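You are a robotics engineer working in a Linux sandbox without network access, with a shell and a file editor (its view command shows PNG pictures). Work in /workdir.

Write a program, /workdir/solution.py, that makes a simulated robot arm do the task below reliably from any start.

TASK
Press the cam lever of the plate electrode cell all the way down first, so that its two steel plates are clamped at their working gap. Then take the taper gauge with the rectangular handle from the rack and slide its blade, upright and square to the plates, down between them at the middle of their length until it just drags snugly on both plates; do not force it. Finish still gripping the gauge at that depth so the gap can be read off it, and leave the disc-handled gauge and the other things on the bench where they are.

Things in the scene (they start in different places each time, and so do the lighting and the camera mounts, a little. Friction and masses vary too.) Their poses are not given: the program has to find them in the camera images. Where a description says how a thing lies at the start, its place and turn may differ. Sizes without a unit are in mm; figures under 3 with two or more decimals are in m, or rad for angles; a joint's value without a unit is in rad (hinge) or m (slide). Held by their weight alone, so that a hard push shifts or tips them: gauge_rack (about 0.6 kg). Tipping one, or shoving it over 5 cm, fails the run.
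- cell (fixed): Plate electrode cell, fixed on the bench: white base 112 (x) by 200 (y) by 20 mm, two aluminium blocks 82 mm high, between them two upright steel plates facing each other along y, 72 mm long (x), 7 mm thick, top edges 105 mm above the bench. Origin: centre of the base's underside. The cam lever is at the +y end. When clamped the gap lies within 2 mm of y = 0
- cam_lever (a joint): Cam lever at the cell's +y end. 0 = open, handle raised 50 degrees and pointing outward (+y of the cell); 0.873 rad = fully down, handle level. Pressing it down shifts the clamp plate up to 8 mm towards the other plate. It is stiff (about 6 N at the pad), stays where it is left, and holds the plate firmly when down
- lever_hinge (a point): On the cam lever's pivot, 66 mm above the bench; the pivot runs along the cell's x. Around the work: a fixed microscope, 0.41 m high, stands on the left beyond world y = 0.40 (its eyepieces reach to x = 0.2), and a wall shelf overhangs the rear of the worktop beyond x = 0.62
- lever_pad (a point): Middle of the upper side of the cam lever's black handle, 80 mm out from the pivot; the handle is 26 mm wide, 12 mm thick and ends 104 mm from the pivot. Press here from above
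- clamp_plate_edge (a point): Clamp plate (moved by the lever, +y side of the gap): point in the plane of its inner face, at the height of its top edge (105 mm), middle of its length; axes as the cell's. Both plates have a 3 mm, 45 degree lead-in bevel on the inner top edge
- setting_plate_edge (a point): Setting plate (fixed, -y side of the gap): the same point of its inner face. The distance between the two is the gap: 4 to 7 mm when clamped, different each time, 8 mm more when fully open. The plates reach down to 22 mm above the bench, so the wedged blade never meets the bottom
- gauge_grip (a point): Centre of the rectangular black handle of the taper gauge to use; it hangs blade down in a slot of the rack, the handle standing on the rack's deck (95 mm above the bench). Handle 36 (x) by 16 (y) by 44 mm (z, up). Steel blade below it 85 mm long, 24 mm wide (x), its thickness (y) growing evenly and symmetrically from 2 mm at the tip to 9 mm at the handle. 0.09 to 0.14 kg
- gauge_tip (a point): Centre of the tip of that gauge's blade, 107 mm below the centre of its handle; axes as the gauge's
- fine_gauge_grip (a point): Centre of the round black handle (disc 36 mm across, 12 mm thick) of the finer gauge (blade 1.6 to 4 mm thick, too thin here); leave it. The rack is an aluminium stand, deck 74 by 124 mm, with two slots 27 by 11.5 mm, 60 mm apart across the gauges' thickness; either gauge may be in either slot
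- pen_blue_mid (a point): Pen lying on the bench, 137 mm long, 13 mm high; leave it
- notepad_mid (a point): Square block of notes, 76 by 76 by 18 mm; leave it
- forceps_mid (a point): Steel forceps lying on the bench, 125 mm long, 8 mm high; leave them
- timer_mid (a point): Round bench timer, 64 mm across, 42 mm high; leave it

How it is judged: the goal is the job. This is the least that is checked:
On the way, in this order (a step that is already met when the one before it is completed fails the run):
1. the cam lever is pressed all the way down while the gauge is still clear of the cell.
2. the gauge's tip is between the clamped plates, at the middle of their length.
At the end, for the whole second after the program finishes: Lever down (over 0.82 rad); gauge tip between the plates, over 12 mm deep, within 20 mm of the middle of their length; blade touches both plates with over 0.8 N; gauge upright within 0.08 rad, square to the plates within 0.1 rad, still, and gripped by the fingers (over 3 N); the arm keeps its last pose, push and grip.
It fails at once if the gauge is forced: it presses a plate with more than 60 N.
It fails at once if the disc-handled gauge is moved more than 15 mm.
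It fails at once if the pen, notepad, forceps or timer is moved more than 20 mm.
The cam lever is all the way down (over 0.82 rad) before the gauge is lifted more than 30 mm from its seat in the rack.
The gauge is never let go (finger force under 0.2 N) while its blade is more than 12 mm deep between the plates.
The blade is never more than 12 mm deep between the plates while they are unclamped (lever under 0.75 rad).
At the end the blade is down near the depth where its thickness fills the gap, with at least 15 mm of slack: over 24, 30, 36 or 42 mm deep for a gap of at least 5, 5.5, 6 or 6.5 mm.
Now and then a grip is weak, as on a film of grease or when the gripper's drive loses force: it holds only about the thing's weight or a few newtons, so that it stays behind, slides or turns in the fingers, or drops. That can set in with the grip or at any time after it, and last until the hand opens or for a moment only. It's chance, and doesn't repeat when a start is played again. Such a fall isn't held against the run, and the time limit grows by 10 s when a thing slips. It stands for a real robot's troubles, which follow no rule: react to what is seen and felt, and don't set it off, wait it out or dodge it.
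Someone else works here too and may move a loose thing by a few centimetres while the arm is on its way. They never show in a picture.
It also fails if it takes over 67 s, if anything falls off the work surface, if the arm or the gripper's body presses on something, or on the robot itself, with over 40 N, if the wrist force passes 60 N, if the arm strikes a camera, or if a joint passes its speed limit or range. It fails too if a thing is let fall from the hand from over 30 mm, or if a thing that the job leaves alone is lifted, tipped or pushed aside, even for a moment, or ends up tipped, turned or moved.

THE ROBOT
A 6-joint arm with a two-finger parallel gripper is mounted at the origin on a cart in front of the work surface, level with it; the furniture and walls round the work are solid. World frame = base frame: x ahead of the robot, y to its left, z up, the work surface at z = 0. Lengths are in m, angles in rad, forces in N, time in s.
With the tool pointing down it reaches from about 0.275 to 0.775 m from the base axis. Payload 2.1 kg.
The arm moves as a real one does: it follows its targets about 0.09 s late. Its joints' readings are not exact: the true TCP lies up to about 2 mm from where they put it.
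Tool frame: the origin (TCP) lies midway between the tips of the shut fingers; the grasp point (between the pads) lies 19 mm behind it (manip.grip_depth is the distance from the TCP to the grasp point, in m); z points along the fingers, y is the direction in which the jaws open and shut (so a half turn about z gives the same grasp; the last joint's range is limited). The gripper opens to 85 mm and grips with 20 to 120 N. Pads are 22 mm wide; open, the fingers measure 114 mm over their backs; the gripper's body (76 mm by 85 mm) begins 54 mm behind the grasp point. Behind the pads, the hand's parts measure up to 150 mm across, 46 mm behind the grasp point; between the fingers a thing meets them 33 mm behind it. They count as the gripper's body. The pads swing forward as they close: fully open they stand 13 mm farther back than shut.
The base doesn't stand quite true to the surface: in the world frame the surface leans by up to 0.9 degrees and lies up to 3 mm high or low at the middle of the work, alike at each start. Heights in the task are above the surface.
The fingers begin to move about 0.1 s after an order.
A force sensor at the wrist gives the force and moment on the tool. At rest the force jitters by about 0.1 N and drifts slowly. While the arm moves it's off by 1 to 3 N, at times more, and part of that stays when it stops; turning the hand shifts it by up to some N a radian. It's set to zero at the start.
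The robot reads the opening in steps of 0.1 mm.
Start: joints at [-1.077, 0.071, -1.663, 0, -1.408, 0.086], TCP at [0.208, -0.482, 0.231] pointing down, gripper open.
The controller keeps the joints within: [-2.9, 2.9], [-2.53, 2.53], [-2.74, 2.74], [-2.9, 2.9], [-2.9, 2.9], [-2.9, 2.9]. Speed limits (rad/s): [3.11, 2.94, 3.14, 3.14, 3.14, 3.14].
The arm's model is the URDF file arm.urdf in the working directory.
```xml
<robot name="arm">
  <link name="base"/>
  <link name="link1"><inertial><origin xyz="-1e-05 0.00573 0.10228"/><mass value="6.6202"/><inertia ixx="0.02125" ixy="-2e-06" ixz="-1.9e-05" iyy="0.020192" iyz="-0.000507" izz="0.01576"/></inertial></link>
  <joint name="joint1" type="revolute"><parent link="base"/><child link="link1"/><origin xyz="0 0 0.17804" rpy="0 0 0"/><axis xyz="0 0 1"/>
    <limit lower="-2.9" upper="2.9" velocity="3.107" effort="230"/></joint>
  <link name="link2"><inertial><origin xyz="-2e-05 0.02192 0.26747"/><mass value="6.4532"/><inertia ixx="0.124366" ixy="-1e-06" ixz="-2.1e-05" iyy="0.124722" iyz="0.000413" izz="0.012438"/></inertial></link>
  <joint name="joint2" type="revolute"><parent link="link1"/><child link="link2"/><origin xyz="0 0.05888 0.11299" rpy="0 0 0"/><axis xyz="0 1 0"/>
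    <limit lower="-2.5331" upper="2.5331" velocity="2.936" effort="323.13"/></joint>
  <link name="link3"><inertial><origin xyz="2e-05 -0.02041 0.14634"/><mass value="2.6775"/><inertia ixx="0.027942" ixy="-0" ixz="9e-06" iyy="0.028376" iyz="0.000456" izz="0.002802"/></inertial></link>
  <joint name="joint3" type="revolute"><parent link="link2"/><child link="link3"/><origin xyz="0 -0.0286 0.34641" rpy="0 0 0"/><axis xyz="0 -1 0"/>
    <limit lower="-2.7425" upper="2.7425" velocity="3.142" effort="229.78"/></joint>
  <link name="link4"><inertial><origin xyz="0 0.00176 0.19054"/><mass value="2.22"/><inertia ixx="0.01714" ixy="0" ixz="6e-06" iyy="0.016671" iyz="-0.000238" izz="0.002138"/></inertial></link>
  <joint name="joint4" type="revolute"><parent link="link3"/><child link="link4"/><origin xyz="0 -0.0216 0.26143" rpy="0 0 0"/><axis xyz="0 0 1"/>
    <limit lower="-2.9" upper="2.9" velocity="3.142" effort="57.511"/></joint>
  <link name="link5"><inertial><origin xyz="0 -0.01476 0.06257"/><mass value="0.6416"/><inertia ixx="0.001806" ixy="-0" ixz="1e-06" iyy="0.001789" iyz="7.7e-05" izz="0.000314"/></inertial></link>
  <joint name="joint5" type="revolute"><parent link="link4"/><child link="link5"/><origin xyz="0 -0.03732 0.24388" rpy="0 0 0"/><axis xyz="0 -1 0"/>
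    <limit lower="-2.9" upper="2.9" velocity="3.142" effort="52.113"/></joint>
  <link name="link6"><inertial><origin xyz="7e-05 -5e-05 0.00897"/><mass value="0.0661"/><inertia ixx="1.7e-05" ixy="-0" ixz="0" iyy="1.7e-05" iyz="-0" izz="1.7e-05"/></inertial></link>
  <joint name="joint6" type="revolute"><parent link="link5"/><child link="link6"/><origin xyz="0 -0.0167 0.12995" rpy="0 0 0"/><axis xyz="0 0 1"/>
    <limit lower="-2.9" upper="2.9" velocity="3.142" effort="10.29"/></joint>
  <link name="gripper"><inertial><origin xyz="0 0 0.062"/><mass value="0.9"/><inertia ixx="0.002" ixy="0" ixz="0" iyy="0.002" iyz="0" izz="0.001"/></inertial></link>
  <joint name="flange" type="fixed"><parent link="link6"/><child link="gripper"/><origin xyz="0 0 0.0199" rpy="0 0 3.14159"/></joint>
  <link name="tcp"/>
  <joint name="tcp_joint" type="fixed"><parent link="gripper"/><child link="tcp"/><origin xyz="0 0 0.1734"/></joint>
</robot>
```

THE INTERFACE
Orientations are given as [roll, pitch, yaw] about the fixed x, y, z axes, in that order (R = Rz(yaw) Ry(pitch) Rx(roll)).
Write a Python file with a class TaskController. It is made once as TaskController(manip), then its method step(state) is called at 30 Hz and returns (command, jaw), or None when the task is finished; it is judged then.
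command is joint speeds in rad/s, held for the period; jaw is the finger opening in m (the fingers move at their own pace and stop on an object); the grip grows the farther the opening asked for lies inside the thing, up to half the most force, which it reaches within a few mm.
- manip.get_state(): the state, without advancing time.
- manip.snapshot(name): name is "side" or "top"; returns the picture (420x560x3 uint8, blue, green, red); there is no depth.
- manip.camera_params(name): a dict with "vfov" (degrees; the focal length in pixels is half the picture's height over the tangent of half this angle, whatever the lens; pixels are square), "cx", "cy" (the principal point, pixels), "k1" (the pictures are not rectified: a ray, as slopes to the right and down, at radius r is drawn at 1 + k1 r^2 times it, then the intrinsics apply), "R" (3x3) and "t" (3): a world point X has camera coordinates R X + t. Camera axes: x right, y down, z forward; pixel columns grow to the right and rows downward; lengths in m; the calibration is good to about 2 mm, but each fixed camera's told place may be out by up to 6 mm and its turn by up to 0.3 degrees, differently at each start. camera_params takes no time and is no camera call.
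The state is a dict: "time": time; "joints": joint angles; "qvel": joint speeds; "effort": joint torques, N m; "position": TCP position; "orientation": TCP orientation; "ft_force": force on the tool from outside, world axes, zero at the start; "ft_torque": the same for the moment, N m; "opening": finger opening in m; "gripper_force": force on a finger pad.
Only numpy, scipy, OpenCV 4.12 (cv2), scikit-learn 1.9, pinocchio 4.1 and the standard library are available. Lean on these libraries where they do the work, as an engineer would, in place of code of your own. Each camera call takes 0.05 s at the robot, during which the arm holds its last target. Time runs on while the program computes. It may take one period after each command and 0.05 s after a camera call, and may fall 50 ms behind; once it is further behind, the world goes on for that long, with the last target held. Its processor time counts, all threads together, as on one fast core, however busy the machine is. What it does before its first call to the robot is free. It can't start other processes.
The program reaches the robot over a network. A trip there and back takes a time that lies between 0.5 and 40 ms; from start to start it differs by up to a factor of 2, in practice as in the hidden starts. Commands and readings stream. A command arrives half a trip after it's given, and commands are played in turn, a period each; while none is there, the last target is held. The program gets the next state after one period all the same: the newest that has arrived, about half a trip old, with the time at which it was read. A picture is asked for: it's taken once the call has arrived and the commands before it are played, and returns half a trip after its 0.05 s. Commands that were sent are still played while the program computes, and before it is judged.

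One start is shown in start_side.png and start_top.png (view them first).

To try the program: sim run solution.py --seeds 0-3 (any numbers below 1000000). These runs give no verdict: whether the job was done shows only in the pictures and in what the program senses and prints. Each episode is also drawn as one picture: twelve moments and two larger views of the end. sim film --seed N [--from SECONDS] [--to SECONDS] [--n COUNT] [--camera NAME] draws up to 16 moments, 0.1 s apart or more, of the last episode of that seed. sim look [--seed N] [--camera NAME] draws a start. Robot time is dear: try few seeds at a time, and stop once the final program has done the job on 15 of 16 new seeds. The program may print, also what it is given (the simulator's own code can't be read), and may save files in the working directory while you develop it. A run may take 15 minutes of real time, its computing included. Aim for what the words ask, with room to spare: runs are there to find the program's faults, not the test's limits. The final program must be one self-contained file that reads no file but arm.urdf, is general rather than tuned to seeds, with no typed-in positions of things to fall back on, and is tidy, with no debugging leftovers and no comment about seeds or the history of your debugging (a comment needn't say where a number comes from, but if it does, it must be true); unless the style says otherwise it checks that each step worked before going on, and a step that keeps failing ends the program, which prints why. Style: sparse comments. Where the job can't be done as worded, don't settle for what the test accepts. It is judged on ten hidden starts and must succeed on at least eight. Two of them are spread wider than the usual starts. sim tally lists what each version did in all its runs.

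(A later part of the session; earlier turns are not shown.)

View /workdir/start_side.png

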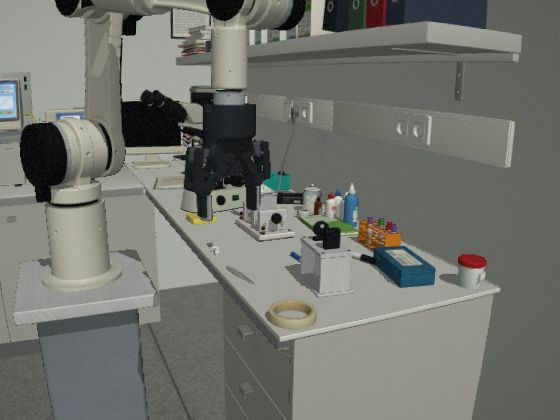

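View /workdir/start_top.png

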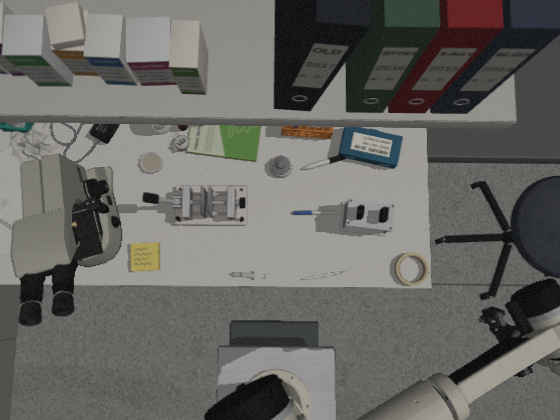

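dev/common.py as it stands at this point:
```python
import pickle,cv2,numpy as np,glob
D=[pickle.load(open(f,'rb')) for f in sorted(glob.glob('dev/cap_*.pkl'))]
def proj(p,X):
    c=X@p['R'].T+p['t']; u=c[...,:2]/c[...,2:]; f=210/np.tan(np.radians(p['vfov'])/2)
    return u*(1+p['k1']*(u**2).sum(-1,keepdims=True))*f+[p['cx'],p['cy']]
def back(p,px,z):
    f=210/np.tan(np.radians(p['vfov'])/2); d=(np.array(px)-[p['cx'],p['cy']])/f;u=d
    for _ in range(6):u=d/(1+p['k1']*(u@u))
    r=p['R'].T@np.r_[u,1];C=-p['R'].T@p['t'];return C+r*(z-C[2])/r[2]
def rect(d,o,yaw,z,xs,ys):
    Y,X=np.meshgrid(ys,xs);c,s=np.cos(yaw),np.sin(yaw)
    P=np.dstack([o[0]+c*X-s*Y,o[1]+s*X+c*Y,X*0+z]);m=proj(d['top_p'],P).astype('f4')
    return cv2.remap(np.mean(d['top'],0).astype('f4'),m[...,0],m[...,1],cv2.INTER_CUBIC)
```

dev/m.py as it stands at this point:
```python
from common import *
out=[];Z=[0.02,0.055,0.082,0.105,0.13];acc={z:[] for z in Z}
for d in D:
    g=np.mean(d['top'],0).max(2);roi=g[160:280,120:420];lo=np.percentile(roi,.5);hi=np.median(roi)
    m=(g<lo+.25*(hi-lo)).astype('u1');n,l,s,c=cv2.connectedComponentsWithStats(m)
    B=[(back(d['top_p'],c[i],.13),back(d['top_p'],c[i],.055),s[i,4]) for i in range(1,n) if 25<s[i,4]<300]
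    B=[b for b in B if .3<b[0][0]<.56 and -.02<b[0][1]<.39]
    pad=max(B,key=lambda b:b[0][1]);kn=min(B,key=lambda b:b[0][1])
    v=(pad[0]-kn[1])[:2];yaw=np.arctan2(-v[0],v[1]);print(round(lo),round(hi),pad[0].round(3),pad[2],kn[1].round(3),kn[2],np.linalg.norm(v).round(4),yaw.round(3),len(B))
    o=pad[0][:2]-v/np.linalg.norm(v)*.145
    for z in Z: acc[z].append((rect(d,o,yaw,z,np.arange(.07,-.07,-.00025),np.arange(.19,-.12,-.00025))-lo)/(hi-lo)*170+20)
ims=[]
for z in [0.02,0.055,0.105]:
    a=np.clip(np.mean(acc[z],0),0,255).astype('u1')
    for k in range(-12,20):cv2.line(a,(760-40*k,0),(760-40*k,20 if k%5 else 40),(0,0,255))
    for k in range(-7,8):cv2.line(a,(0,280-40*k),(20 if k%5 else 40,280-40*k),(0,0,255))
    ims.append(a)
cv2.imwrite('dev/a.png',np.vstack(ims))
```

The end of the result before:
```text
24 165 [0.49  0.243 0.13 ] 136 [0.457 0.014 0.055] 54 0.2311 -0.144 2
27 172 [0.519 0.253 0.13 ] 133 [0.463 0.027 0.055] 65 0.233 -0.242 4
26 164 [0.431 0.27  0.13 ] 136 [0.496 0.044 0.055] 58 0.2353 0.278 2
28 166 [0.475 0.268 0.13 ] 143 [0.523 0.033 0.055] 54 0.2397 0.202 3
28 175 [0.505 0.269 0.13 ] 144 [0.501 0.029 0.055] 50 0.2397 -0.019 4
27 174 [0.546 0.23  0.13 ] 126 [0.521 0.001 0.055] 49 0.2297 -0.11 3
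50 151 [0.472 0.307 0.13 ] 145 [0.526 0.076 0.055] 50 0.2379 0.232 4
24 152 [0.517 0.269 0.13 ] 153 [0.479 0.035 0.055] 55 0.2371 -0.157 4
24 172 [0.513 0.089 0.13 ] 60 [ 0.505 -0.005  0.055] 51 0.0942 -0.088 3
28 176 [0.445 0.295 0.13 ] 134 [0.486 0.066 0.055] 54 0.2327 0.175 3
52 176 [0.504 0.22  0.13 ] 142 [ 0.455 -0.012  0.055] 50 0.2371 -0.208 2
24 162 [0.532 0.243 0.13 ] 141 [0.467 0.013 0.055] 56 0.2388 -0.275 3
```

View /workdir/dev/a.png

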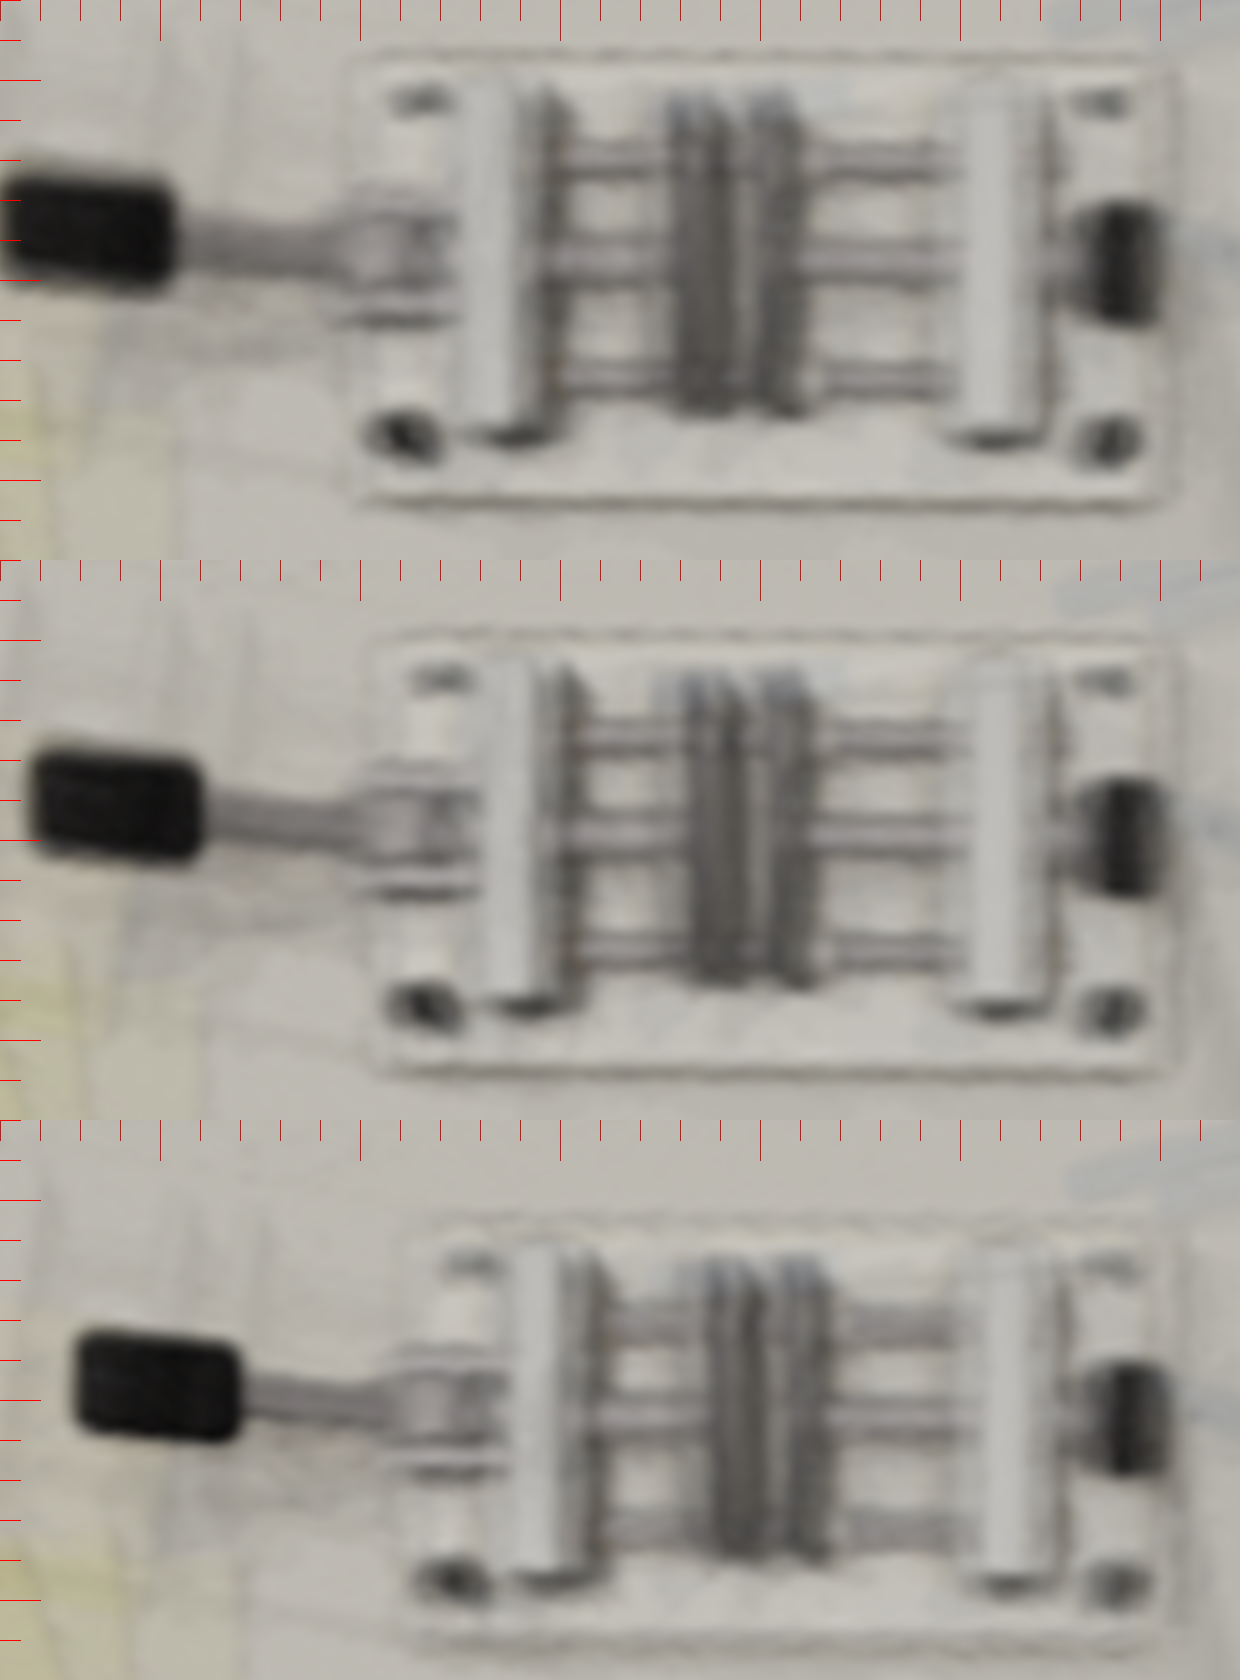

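```bash
cd /workdir; cat > dev/m.py <<'E'
from common import *
ims=[]
for d in D:
    g=np.mean(d['top'],0).max(2);roi=g[160:280,120:420];lo=np.percentile(roi,.5);hi=np.median(roi)
    m=(g<lo+.25*(hi-lo)).astype('u1');n,l,s,c=cv2.connectedComponentsWithStats(m)
    B=[(back(d['top_p'],c[i],.13),back(d['top_p'],c[i],.055),s[i,4]) for i in range(1,n) if 25<s[i,4]<300]
    B=[b for b in B if .3<b[0][0]<.6 and -.02<b[0][1]<.39]
    pad=max(B,key=lambda b:b[0][1]);kn=min(B,key=lambda b:b[0][1])
    v=(pad[0]-kn[1])[:2];yaw=np.arctan2(-v[0],v[1]);print(round(lo),round(hi),pad[0].round(3),pad[2],kn[1].round(3),kn[2],np.linalg.norm(v).round(4),yaw.round(3),len(B))
    o=kn[1][:2]+v/np.linalg.norm(v)*.09
    a=np.clip((rect(d,o,yaw,.02,np.arange(.07,-.07,-.0005),np.arange(.20,-.12,-.0005))-lo)/(hi-lo)*170+20,0,255).astype('u1')
    for k in range(-12,20):cv2.line(a,(400-20*k,0),(400-20*k,15 if k%5 else 35),(0,0,255))
    for k in range(-7,8):cv2.line(a,(0,140-20*k),(10 if k%5 else 20,140-20*k),(0,0,255))
    ims.append(a)
cv2.imwrite('dev/a.png',np.vstack([np.hstack(ims[i:i+3]) for i in range(0,12,3)]))
E
python3 dev/m.py
```

View /workdir/dev/a.png

```text
24 165 [0.49  0.243 0.13 ] 136 [0.457 0.014 0.055] 54 0.2311 -0.144 2
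27 172 [0.519 0.253 0.13 ] 133 [0.463 0.027 0.055] 65 0.233 -0.242 4
26 164 [0.431 0.27  0.13 ] 136 [0.496 0.044 0.055] 58 0.2353 0.278 2
28 166 [0.475 0.268 0.13 ] 143 [0.523 0.033 0.055] 54 0.2397 0.202 3
28 175 [0.505 0.269 0.13 ] 144 [0.501 0.029 0.055] 50 0.2397 -0.019 4
27 174 [0.546 0.23  0.13 ] 126 [0.521 0.001 0.055] 49 0.2297 -0.11 3
50 151 [0.472 0.307 0.13 ] 145 [0.526 0.076 0.055] 50 0.2379 0.232 4
24 152 [0.517 0.269 0.13 ] 153 [0.479 0.035 0.055] 55 0.2371 -0.157 4
24 172 [0.564 0.223 0.13 ] 132 [ 0.505 -0.005  0.055] 51 0.236 -0.251 4
28 176 [0.445 0.295 0.13 ] 134 [0.486 0.066 0.055] 54 0.2327 0.175 3
52 176 [0.504 0.22  0.13 ] 142 [ 0.455 -0.012  0.055] 50 0.2371 -0.208 2
24 162 [0.532 0.243 0.13 ] 141 [0.467 0.013 0.055] 56 0.2388 -0.275 3
```

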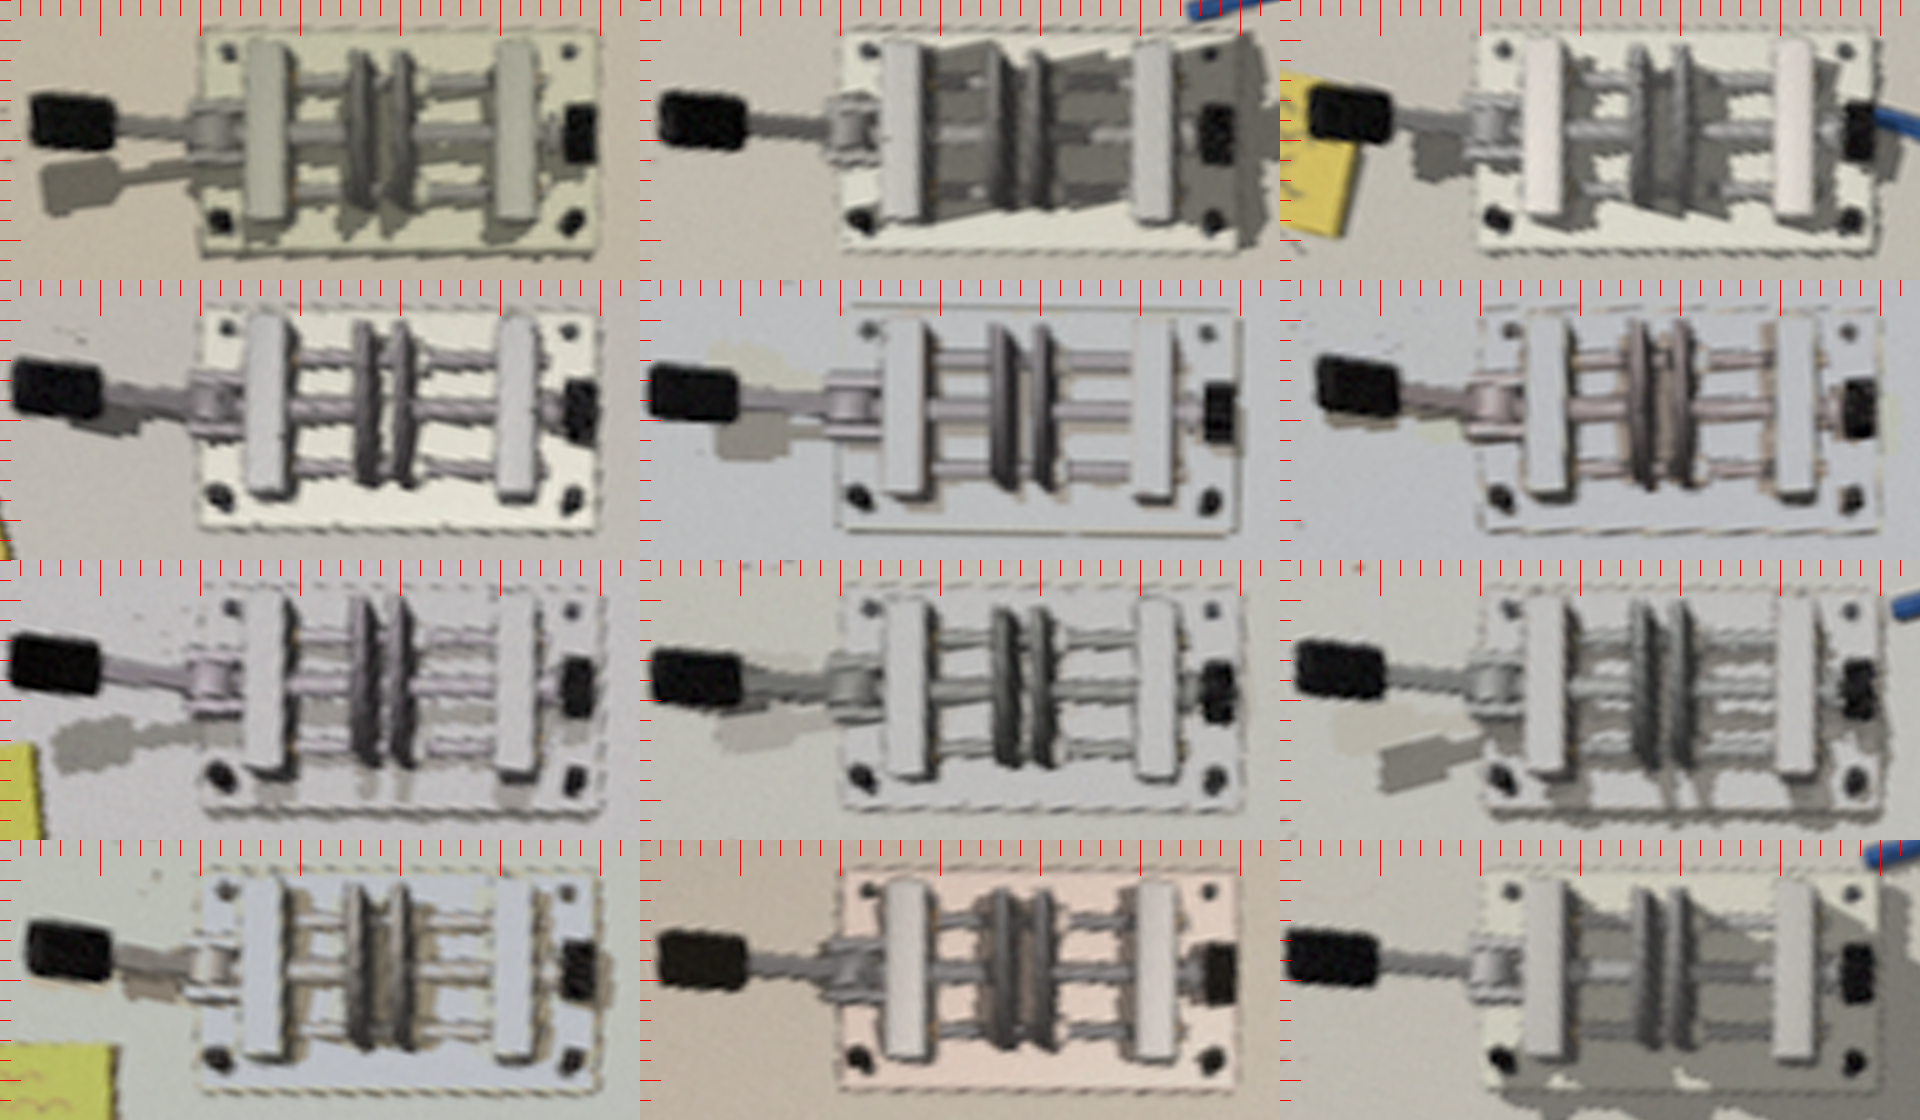

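```bash
cd /workdir; cat > dev/fitdims.py <<'E'
from common import *
from scipy.optimize import least_squares
import itertools
def box(c,h): return np.array(c)+np.array(list(itertools.product((-1,1),repeat=3)))*h
A=np.linspace(0,2*np.pi,16,endpoint=False)
def cyly(c,r,h): return np.array(c)+np.vstack([np.c_[r*np.cos(A),A*0+s*h,r*np.sin(A)] for s in(-1,1)])
def cylz(c,r,h): return np.array(c)+np.vstack([np.c_[r*np.cos(A),r*np.sin(A),A*0+s*h] for s in(-1,1)])
def Rz(a):c,s=np.cos(a),np.sin(a);return np.array([[c,-s,0],[s,c,0],[0,0,1]])
def Rx(a):c,s=np.cos(a),np.sin(a);return np.array([[1,0,0],[0,c,-s],[0,s,c]])
def dist(P,px):
    h=P[cv2.convexHull(P.astype('f4'),returnPoints=False)[:,0]];e=np.roll(h,-1,0)-h;n=np.c_[e[:,1],-e[:,0]];n/=np.linalg.norm(n,axis=1)[:,None]+1e-9
    return (px@n.T-(n*h).sum(1)).max(1)
def sil(p,parts,px,off=0,er=.3): return np.clip(.5-(np.min([dist(proj(p,q)+off,px) for q in parts],0)+er)/1.2,0,1)
def dark(d,c):
    g=np.mean(d[c],0).max(2);roi=g[160:280,120:420] if c=='top' else g[190:300,200:400];lo=np.percentile(roi,1 if c=='top' else 2);hi=np.median(roi)
    return np.clip((.40-(g-lo)/(hi-lo))/.25,0,1)
def near(p,parts,r,off=0):
    m=np.zeros((420,560),'u1')
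    for q in parts: cv2.fillConvexPoly(m,cv2.convexHull(np.round(proj(p,q)+off).astype('i4')),1)
    y,x=np.nonzero(cv2.dilate(m,np.ones((2*r+1,)*2,'u1')));return np.c_[x,y]
def cell(v,g):
    hy,p0,ky,kz,kr,kh,px_,py,pz,pr,ph,pw=g
    pad=box([0,(.104+p0)/2,0],[pw,(.104-p0)/2,.006])@Rx(.873-v[3]).T+[0,hy,.066]
    P=[pad,cyly([0,ky,kz],kr,kh)]+[cylz([px_,s*py,pz],pr,ph) for s in(-1,1)]
    return [q@Rz(v[2]).T+[v[0],v[1],0] for q in P]
def gauges(v,g,s):
    dz,fx,fy,fh=g
    P=[box([0,s*.03,.117],[.018,.008,.022]),cyly([0,-s*.03,dz],.018,.006),box([0,-s*.03,.095+fh/2],[fx,fy,fh/2])]
    return [q@Rz(v[2]).T+[v[0],v[1],0] for q in P]
if __name__=='__main__':
  g0=np.array([.087,.056,-.091,.055,.015,.007,-.042,.086,.036,.006,.006,.013]);V=[];W=[];PX=[];RV=[];RS=[];RP=[]
  h0=np.array([.121,.017,.007,.006])
  for d in D:
    w=dark(d,'top');p=d['top_p'];n,l,s,c=cv2.connectedComponentsWithStats((w>.6).astype('u1'))
    B=[(back(p,c[i],.13),back(p,c[i],.055),s[i,4]) for i in range(1,n) if 25<s[i,4]<300]
    G=[b[0] for b in B if .35<b[0][0]<.62 and -.38<b[0][1]<-.1]
    B=[b for b in B if .3<b[0][0]<.6 and -.02<b[0][1]<.39]
    pad=max(B,key=lambda b:b[0][1]);kn=min(B,key=lambda b:b[0][1])
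    v=(pad[0]-kn[1])[:2];yaw=np.arctan2(-v[0],v[1]);o=kn[1][:2]+v/np.linalg.norm(v)*.091
    v=np.r_[o,yaw,.1];px=near(p,cell(v,g0),3);t=w[px[:,1],px[:,0]]
    r=least_squares(lambda v:sil(p,cell(v,g0),px)-t,v,x_scale=[.001,.001,.01,.02],diff_step=None);V.append(r.x);W.append(t);PX.append(px)
    G.sort(key=lambda q:q[1]);e=G[-1]-G[0];v=np.r_[(G[0]+G[-1])[:2]/2,np.arctan2(-e[0],e[1])]
    ws=dark(d,'side');ps=d['side_p'];o=[]
    for s in(-1,1):
        px=near(p,gauges(v,h0,1)+gauges(v,h0,-1),3);t=w[px[:,1],px[:,0]]
        r=least_squares(lambda v:sil(p,gauges(v,h0,s),px)-t,v,x_scale=[.001,.001,.01])
        qx=near(ps,gauges(v,h0,1)+gauges(v,h0,-1),8);ts=ws[qx[:,1],qx[:,0]];P=gauges(r.x,h0,s)
        r2=least_squares(lambda o:sil(ps,P,qx,o)-ts,[0,0.])
        o.append((r.cost+r2.cost,r.cost,r2.cost,s,r.x,r2.x,(px,t,qx,ts)))
    o.sort(key=lambda a:a[0]);print(len(G),[np.round(a[1:4],1) for a in o],o[0][4].round(3),o[0][5].round(1));RV.append(np.r_[o[0][4],o[0][5]]);RS.append(o[0][3]);RP.append(o[0][6])
  def res(x):
    return np.concatenate([sil(d['top_p'],cell(x[12+4*i:16+4*i],x[:12]),PX[i])-W[i] for i,d in enumerate(D)]+[(x[:12]-g0)/.005])
  r=least_squares(res,np.r_[g0,np.ravel(V)],x_scale=np.r_[[.001]*12,[.001,.001,.01,.02]*12],max_nfev=25);print(r.x[:12].round(4),r.cost);print(r.x[12:].reshape(-1,4).round(3))
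  def res(x):
    o=[]
    for i,d in enumerate(D):
        v=x[4+5*i:9+5*i];P=gauges(v,x[:4],RS[i]);px,t,qx,ts=RP[i];o+=[sil(d['top_p'],P,px)-t,sil(d['side_p'],P,qx,v[3:])-ts]
    return np.concatenate(o)
  r=least_squares(res,np.r_[h0,np.ravel(RV)],x_scale=np.r_[[.001]*4,[.001,.001,.01,.3,.3]*12],max_nfev=25);print(r.x[:4].round(4),r.cost)
  ims=[]
  for i,d in enumerate(D):
    v=r.x[4+5*i:9+5*i];P=gauges(v,r.x[:4],RS[i]);row=[]
    for c,off in(('top',0),('side',v[3:])):
        p=d[c+'_p'];m=(proj(p,np.vstack(P).mean(0))+off).astype(int)-25;a=cv2.resize(d[c][0][m[1]:m[1]+50,m[0]:m[0]+50],None,fx=6,fy=6,interpolation=cv2.INTER_CUBIC)
        for q in P:cv2.polylines(a,[cv2.convexHull(((proj(p,q)+off-m+.5)*6).astype('i4'))],True,(0,0,255))
        row.append(a)
    ims.append(np.hstack(row))
  cv2.imwrite('dev/a.png',np.vstack([np.hstack(ims[i:i+3]) for i in range(0,12,3)]))
E
time python3 dev/fitdims.py
```

View /workdir/dev/a.png

```text
3 [array([19.2, 19.5,  1. ]), array([19.8, 43.8, -1. ])] [ 0.525 -0.237 -0.201] [6.9 3.2]
2 [array([ 3.9, 26.7, -1. ]), array([14.5, 55.8,  1. ])] [ 0.504 -0.184 -0.047] [-2.1 -1. ]
2 [array([ 5.4, 40.1,  1. ]), array([17.7, 78. , -1. ])] [ 0.508 -0.213  0.093] [-1.2  2.6]
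3 [array([26.6, 83.4, -1. ]), array([170.1, 117. ,   1. ])] [ 0.447 -0.236  0.197] [-0.4  1.7]
3 [array([14.3, 80.9, -1. ]), array([160.5, 124.7,   1. ])] [ 0.444 -0.206  0.246] [3.4 1.7]
3 [array([24.7, 58.6, -1. ]), array([166.1,  43.7,   1. ])] [ 0.491 -0.256 -0.112] [-0.7 -0.6]
3 [array([42.8, 85.5, -1. ]), array([ 64.8, 259.1,   1. ])] [ 0.512 -0.326  0.196] [-0.2 -1.5]
4 [array([103.8,  36.7,  -1. ]), array([101. ,  64.2,   1. ])] [ 0.424 -0.255 -0.579] [ 15.4 -15.6]
3 [array([ 27.4, 114.1,  -1. ]), array([171.5,  57.6,   1. ])] [ 0.468 -0.225  0.177] [-4.6  2. ]
3 [array([15.3, 21.5, -1. ]), array([161.6,  77.5,   1. ])] [ 0.531 -0.298 -0.262] [2.2 2.1]
4 [array([ 47.7, 225.3,  -1. ]), array([ 59.5, 278.8,   1. ])] [ 0.391 -0.27  -1.291] [-7.7 -0.2]
2 [array([ 4.2, 30.1,  1. ]), array([15.3, 73.5, -1. ])] [ 0.457 -0.244  0.174] [ 3.4 -2.1]
[ 0.0902  0.0622 -0.0906  0.0606  0.015   0.0082 -0.0409  0.0871  0.034
  0.0056  0.0085  0.0122] 80.30821658411165
[[ 0.469  0.103 -0.147 -0.058]
 [ 0.485  0.114 -0.243 -0.006]
 [ 0.47   0.132  0.276 -0.006]
 [ 0.505  0.121  0.194  0.119]
 [ 0.502  0.12  -0.027  0.111]
 [ 0.531  0.091 -0.111 -0.085]
 [ 0.506  0.163  0.226  0.087]
 [ 0.494  0.124 -0.159  0.059]
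 [ 0.527  0.082 -0.256  0.048]
 [ 0.469  0.156  0.172 -0.038]
 [ 0.474  0.077 -0.211  0.053]
 [ 0.491  0.1   -0.279  0.111]]
[0.1204 0.0165 0.0063 0.0082] 1012.2142661020746

real	0m26.725s
user	0m50.605s
sys	0m0.225s
```

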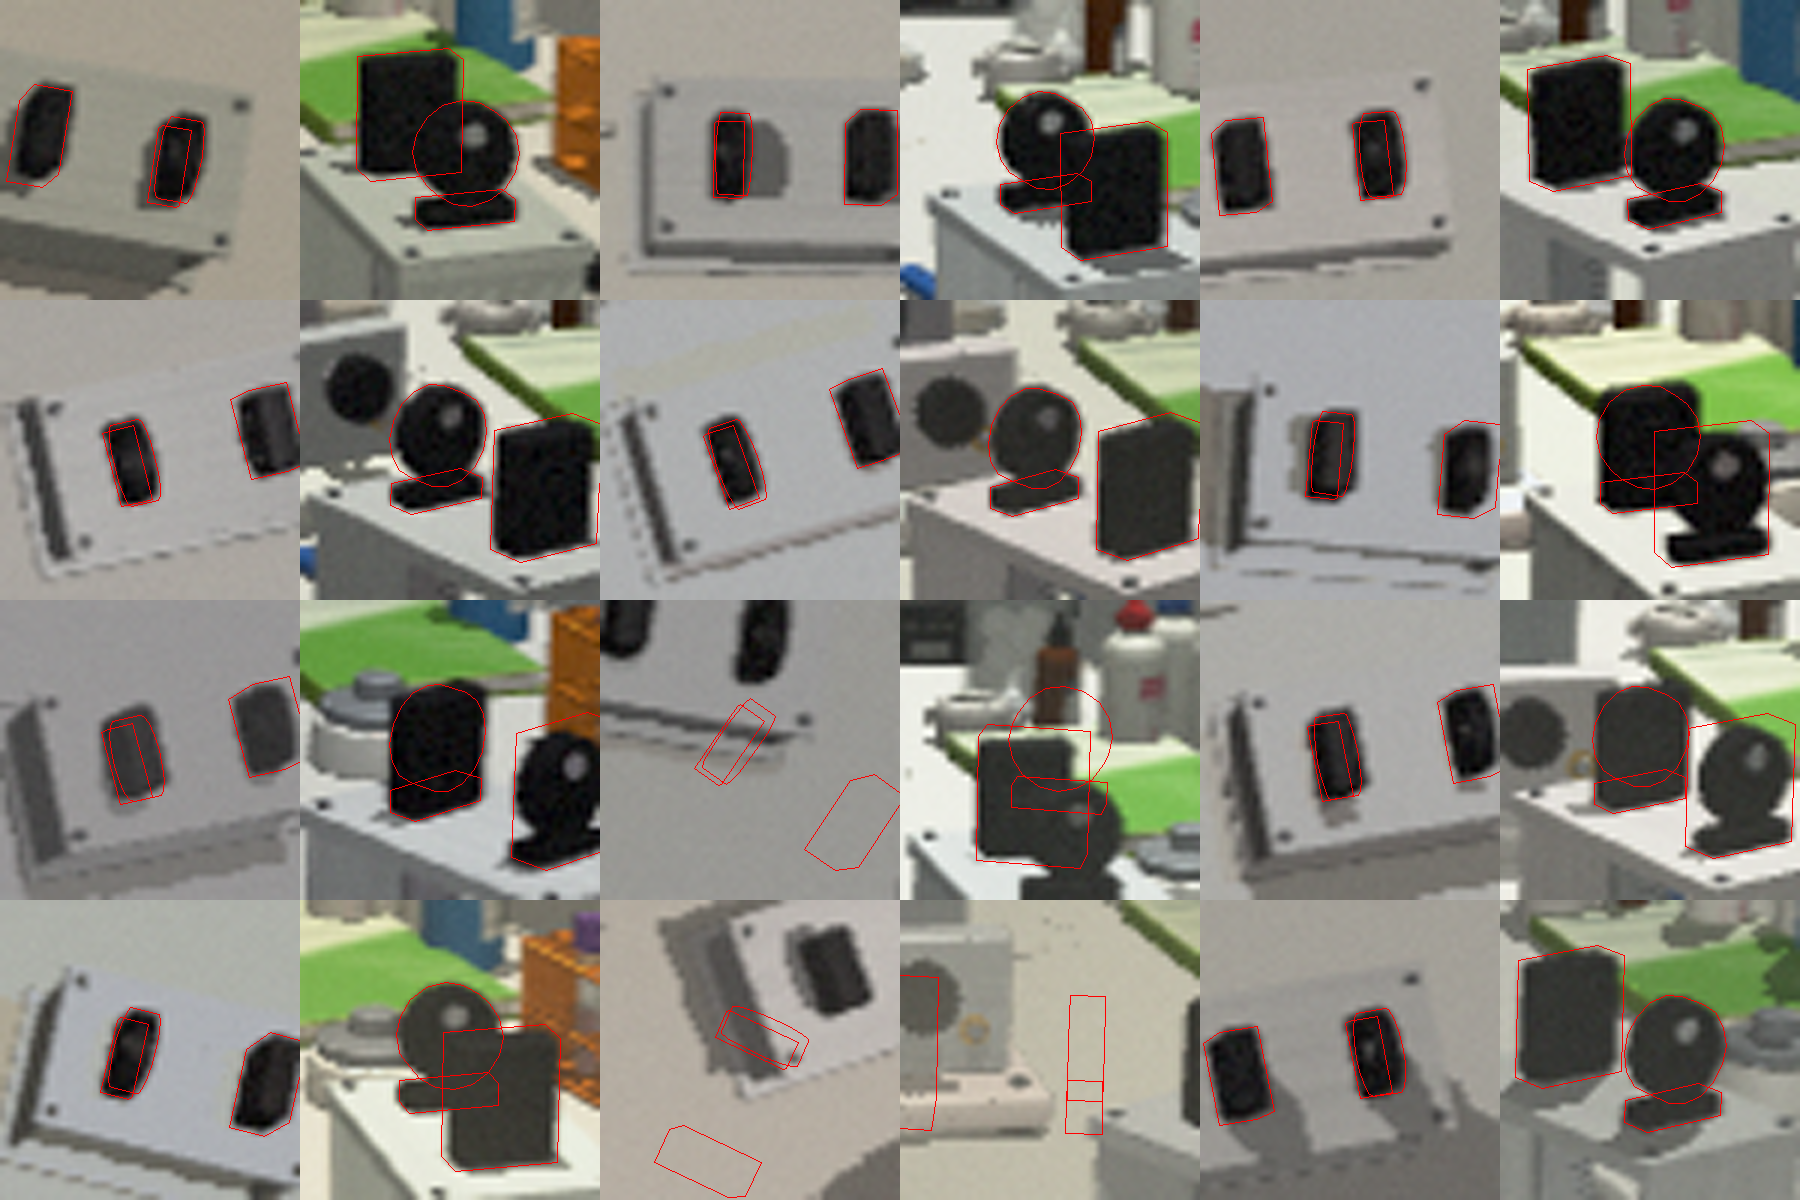

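```bash
cd /workdir; cat > dev/p1_vision.py <<'E'
"""Clamp the plate electrode cell and slide the taper gauge into its gap until it is snug.

The cameras give rough poses, the fingers feel out the plates, and wrist force ends each approach.
"""
import itertools
import os
from collections import deque, namedtuple

import cv2
import numpy as np
import pinocchio as pin
from scipy.optimize import least_squares

cv2.setNumThreads(1)

DT = 1 / 30
UP = np.array([0.0, 0.0, 1.0])

PLATE_TOP, PLATE_HALF_LENGTH, PLATE_THICKNESS, BEVEL = 0.105, 0.036, 0.007, 0.003
HINGE = np.array([0.0, 0.086, 0.066])
LEVER_TRAVEL, LEVER_HALF_THICKNESS = 0.873, 0.006
DECK, SLOT_OFFSET = 0.095, 0.030
HANDLE = np.array([0.036, 0.016, 0.044])
BLADE_LENGTH, BLADE_WIDTH, BLADE_TIP, BLADE_ROOT = 0.085, 0.024, 0.002, 0.009
PAD_HALF_WIDTH = 0.011


class Failure(Exception):
    pass


def rot(axis, angle):
    return pin.utils.rotate(axis, float(angle))


class Frame(namedtuple("Frame", "origin yaw")):
    """An upright frame in the world."""

    @property
    def axes(self):
        return rot("z", self.yaw).T

    def world(self, points):
        return np.asarray(points) @ self.axes + self.origin

    def local(self, points):
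        return (points - self.origin) @ self.axes.T

    def shifted(self, offset):
        return Frame(self.world(offset), self.yaw)


# ---------------------------------------------------------------- vision

def box(centre, size):
    return np.array(list(itertools.product((-0.5, 0.5), repeat=3))) * size + centre


def cylinder(centre, radius, length, axis):
    a = np.linspace(0, 2 * np.pi, 16, endpoint=False)
    ring = radius * np.c_[np.cos(a), np.sin(a)]
    return np.vstack([np.insert(ring, axis, end * length, axis=1) for end in (-0.5, 0.5)]) + centre


def lever_point(angle, points):
    """Lever coordinates (y along the handle) to cell coordinates."""
    return np.asarray(points) @ rot("x", LEVER_TRAVEL - angle).T + HINGE


LEVER_HANDLE = box([0, 0.083, 0], [0.025, 0.042, 0.012])
CELL_FITTINGS = [cylinder([0, -0.0906, 0.0606], 0.015, 0.016, 1)] + [
    cylinder([-0.041, y, 0.034], 0.0056, 0.017, 2) for y in (-0.087, 0.087)]
GAUGE_HANDLE = box([0, 0, HANDLE[2] / 2], HANDLE - 0.001)
DISC_HANDLE = [cylinder([0, 0, 0.0255], 0.018, 0.012, 1), box([0, 0, 0.004], [0.033, 0.013, 0.008])]


def cell_parts(x, y, yaw, lever):
    frame = Frame(np.array([x, y, 0]), yaw)
    return [frame.world(p) for p in [lever_point(lever, LEVER_HANDLE)] + CELL_FITTINGS]


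def rack_parts(x, y, yaw, slot):
    frame, offset = Frame(np.array([x, y, DECK]), yaw), np.array([0, slot * SLOT_OFFSET, 0])
    return [frame.world(GAUGE_HANDLE + offset)] + [frame.world(p - offset) for p in DISC_HANDLE]


class View:
    """A picture with its camera model; `dark` is 1 on black plastic and 0 elsewhere."""

    def __init__(self, image, params):
        self.image = np.asarray(image, np.float32)
        self.R, self.t = np.asarray(params["R"]), np.asarray(params["t"])
        self.k1, self.centre = params["k1"], np.array([params["cx"], params["cy"]])
        self.focal = self.image.shape[0] / 2 / np.tan(np.radians(params["vfov"]) / 2)
        b, g, r = cv2.split(self.image)
        value = cv2.max(cv2.max(b, g), r)
        x, y, w, h = cv2.boundingRect(self.project(box([0.47, 0, 0.05], [0.3, 0.8, 0.1])).astype(np.int32))
        black, bench = np.percentile(value[max(y, 0):y + h, max(x, 0):x + w], [1, 60])
        self.dark = np.clip((0.38 - (value - black) / (bench - black)) / 0.25, 0, 1).astype(np.float32)

    def project(self, points):
        c = points @ self.R.T + self.t
        ray = c[..., :2] / c[..., 2:]
        return ray * (1 + self.k1 * (ray ** 2).sum(-1, keepdims=True)) * self.focal + self.centre

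    def pixels_near(self, parts, margin, shift=0):
        mask = np.zeros(self.dark.shape, np.uint8)
        for part in parts:
            cv2.fillConvexPoly(mask, cv2.convexHull(np.rint(self.project(part) + shift).astype(np.int32)), 1)
        mask = cv2.dilate(mask, np.ones((2 * margin + 1,) * 2, np.uint8))
        return cv2.findNonZero(mask)[:, 0] if mask.any() else np.zeros((1, 2), int)

    def silhouette(self, parts, pixels, shift=0):
        """How much of each pixel the convex parts cover."""
        distances = []
        for part in parts:
            points = self.project(part) + shift
            hull = points[cv2.convexHull(points.astype(np.float32), returnPoints=False)[:, 0]]
            edge = np.roll(hull, -1, axis=0) - hull
            normal = edge[:, ::-1] * [1, -1] / (np.linalg.norm(edge, axis=1, keepdims=True) + 1e-9)
            distances.append((normal @ pixels.T - (normal * hull).sum(1)[:, None]).max(0))
        return np.clip(0.25 - np.min(distances, axis=0) / 1.2, 0, 1)

    def fit(self, model, guess, scale, pixels, shift=0):
        """Fit model(*parameters) to the dark pixels; returns the parameters and the relative misfit."""
        seen = self.dark[pixels[:, 1], pixels[:, 0]]
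        result = least_squares(lambda p: self.silhouette(model(*p), pixels, shift) - seen, guess,
                               x_scale=scale, ftol=1e-3, max_nfev=12)
        return result.x, 2 * result.cost / max((result.fun + seen).sum(), 1)

    def match(self, parts, reach, shift=np.zeros(2)):
        """The picture shift, within `reach` pixels of `shift`, that lays the parts best on the dark pixels."""
        pixels = self.pixels_near(parts, 2, shift)
        weights = 2 * self.silhouette(parts, pixels, shift) - 1
        padded = np.pad(self.dark, reach)
        steps = np.array(list(itertools.product(range(-reach, reach + 1), repeat=2)))
        spots = pixels + steps[:, None] + reach
        step = steps[np.argmax(padded[spots[..., 1], spots[..., 0]] @ weights)]
        seen = padded[pixels[:, 1] + step[1] + reach, pixels[:, 0] + step[0] + reach]
        result = least_squares(lambda s: self.silhouette(parts, pixels, shift + s) - seen, [0.0, 0.0],
                               ftol=1e-3, max_nfev=6)
        return shift + step + result.x, 2 * result.cost / max((result.fun + seen).sum(), 1)

    def search(self, features, yaws):
        """The (x, y, yaw) on the bench at which the weighted (x, y, z, weight) features are darkest."""
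        cell, border = 0.003, 66
        xs, ys = np.arange(0.28, 0.66, cell), np.arange(-0.46, 0.36, cell)
        grid = np.stack(np.meshgrid(xs[0] + cell * np.arange(-border, len(xs) + border),
                                    ys[0] + cell * np.arange(-border, len(ys) + border), indexing="ij"), -1)
        smooth, layers = cv2.GaussianBlur(self.dark, (0, 0), 0.8), {}
        for z in np.unique(features[:, 2]):
            pixels = self.project(np.insert(grid, 2, z, axis=2)).astype(np.float32)
            layers[z] = cv2.remap(smooth, pixels, None, cv2.INTER_LINEAR)
        best = (-np.inf, None)
        for yaw in yaws:
            offsets = np.rint(features[:, :3] @ rot("z", yaw).T / cell).astype(int) + border
            score = sum(w * layers[z][i:i + len(xs), j:j + len(ys)]
                        for (i, j, _), (z, w) in zip(offsets, features[:, 2:].tolist()))
            i, j = np.unravel_index(np.argmax(score), score.shape)
            if score[i, j] > best[0]:
                best = (score[i, j], [xs[i], ys[j], yaw])
        return best[1]


def spot(x, y, z, inner, outer):
    """Search features for a dark patch with a light surround."""
    return ([(x + a * inner[0], y + b * inner[1], z, 0.5) for a in (-1, 1) for b in (-1, 1)]
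            + [(x + a * outer[0], y + b * outer[1], z, -0.5) for a, b in ((1, 0), (-1, 0), (0, 1), (0, -1))])


def find_cell(top):
    """The cell's frame and the lever's angle."""
    features = (spot(0, 0.146, 0.125, (0.006, 0.006), (0.022, 0.034))
                + spot(0, -0.091, 0.060, (0.007, 0.002), (0.024, 0.018))
                + [(-0.041, y, 0.034, 1.0) for y in (-0.087, 0.087)]
                + [(x, y, 0.034, -0.5) for x in (-0.062, -0.025) for y in (-0.087, 0.087)])
    pose = top.search(np.array(features), np.arange(-1.2, 1.21, 0.04)) + [0.1]
    pose, misfit = top.fit(cell_parts, pose, [0.001, 0.001, 0.01, 0.02], top.pixels_near(cell_parts(*pose), 4))
    print("cell", pose.round(4), round(misfit, 3))  # DBG
    if misfit > 0.4:
        return None
    return Frame(np.array([pose[0], pose[1], 0]), pose[2]), pose[3]


Rack = namedtuple("Rack", "gauge parts side_shift")


def find_rack(top, side):
    """The gauge's frame (at the foot of its handle), both handles' shapes and their shift in the side view."""
    features = [f for y in (-SLOT_OFFSET, SLOT_OFFSET) for f in spot(0, y, 0.118, (0.010, 0.003), (0.028, 0.020))]
    features += [(x, y, 0.118, -0.3) for x in (-0.02, 0.02) for y in (-0.052, 0, 0.052)]
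    guess = top.search(np.array(features), np.arange(-1.2, 1.21, 0.08))
    pixels = top.pixels_near(rack_parts(*guess, 1) + rack_parts(*guess, -1), 2)
    options = []
    for slot in (-1, 1):
        pose, top_misfit = top.fit(lambda *p: rack_parts(*p, slot), guess, [0.001, 0.001, 0.01], pixels)
        parts = rack_parts(*pose, slot)
        shift, side_misfit = side.match(parts, 11)
        gauge = Frame(np.array([pose[0], pose[1], DECK]), pose[2]).shifted([0, slot * SLOT_OFFSET, 0])
        options.append((top_misfit + side_misfit, Rack(gauge, parts, shift)))
        print("rack", slot, pose.round(4), shift.round(1), round(top_misfit, 3), round(side_misfit, 3))  # DBG
    misfit, rack = min(options, key=lambda option: option[0])
    return rack if misfit < 0.6 else None

E
cat > dev/tv.py <<'E'
from common import D
from p1_vision import *
import time
for d in D:
    t=time.process_time();top=View(np.mean(d['top'],0),d['top_p']);side=View(np.mean(d['side'],0),d['side_p']);t1=time.process_time()
    find_cell(top);t2=time.process_time();find_rack(top,side);print('   t',round(t1-t,2),round(t2-t1,2),round(time.process_time()-t2,2))
E
OMP_NUM_THREADS=1 OPENBLAS_NUM_THREADS=1 python3 dev/tv.py
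```

```text
cell [ 0.4692  0.1033 -0.1485  0.0192] 0.06
rack -1 [ 0.5254 -0.2369 -0.2051] [6.2 3.3] 0.188 0.17
rack 1 [ 0.526  -0.2379 -0.2009] [6.2 3.2] 0.099 0.045
   t 0.02 0.05 0.05
cell [ 0.4848  0.114  -0.245   0.0816] 0.143
rack -1 [ 0.5038 -0.1835 -0.0397] [-2.  -0.8] 0.08 0.059
rack 1 [ 0.5035 -0.1833 -0.0329] [-1.4 -0.9] 0.166 0.162
   t 0.01 0.04 0.04
cell [0.4704 0.132  0.274  0.0718] 0.084
rack -1 [ 0.5084 -0.2133  0.075 ] [-1.8  2.6] 0.145 0.2
rack 1 [ 0.5084 -0.2132  0.091 ] [-1.4  2.7] 0.036 0.082
   t 0.01 0.05 0.06
cell [0.5048 0.1215 0.1916 0.2136] 0.139
rack -1 [ 0.4473 -0.2352  0.1955] [-0.3  1.9] 0.037 0.087
rack 1 [ 0.4474 -0.2354  0.2037] [-0.2  1.7] 0.127 0.23
   t 0.01 0.04 0.05
cell [ 0.5023  0.1195 -0.0311  0.2169] 0.038
rack -1 [ 0.4441 -0.2048  0.2462] [3.3 2. ] 0.03 0.094
rack 1 [ 0.4442 -0.205   0.2516] [3.2 1.9] 0.103 0.217
   t 0.01 0.05 0.05
cell [ 0.5308  0.0912 -0.1132 -0.0144] 0.042
rack -1 [ 0.491  -0.2553 -0.1246] [-0.2 -0.5] 0.149 0.158
rack 1 [ 0.491  -0.2552 -0.1008] [ 0.3 -0.4] 0.041 0.055
   t 0.01 0.05 0.05
cell [0.506  0.1633 0.2224 0.1876] 0.055
rack -1 [ 0.5118 -0.325   0.2064] [-0.7 -1.1] 0.121 0.223
rack 1 [ 0.5119 -0.325   0.2098] [-0.5 -0.9] 0.034 0.085
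   t 0.01 0.05 0.05
cell [ 0.494   0.1236 -0.1602  0.153 ] 0.072
rack -1 [ 0.4913 -0.2144 -0.2107] [-3.2  0.9] 0.154 0.196
rack 1 [ 0.4914 -0.2145 -0.1941] [-2.8  1. ] 0.044 0.115
   t 0.01 0.05 0.05
cell [ 0.5272  0.0815 -0.2593  0.1426] 0.082
rack -1 [ 0.4686 -0.2247  0.1786] [-4.3  2.2] 0.132 0.223
rack 1 [ 0.4686 -0.2247  0.174 ] [-4.2  2.2] 0.04 0.064
   t 0.01 0.05 0.05
cell [0.4697 0.1556 0.1696 0.0425] 0.048
rack -1 [ 0.5307 -0.2974 -0.2685] [2.6 2.3] 0.031 0.044
rack 1 [ 0.5302 -0.2973 -0.2417] [3.1 2.3] 0.155 0.16
   t 0.01 0.05 0.05
cell [ 0.4739  0.0769 -0.2129  0.1394] 0.04
rack -1 [ 0.4651 -0.2981  0.2971] [-0.1 -0.1] 0.119 0.209
rack 1 [ 0.4652 -0.2985  0.3019] [-0.3 -0.1] 0.049 0.055
   t 0.01 0.05 0.05
cell [ 0.4916  0.0995 -0.2829  0.2171] 0.063
rack -1 [ 0.4565 -0.2438  0.1737] [ 3.3 -2.2] 0.123 0.195
rack 1 [ 0.4566 -0.2438  0.1756] [ 3.3 -2. ] 0.033 0.061
   t 0.01 0.05 0.05
```

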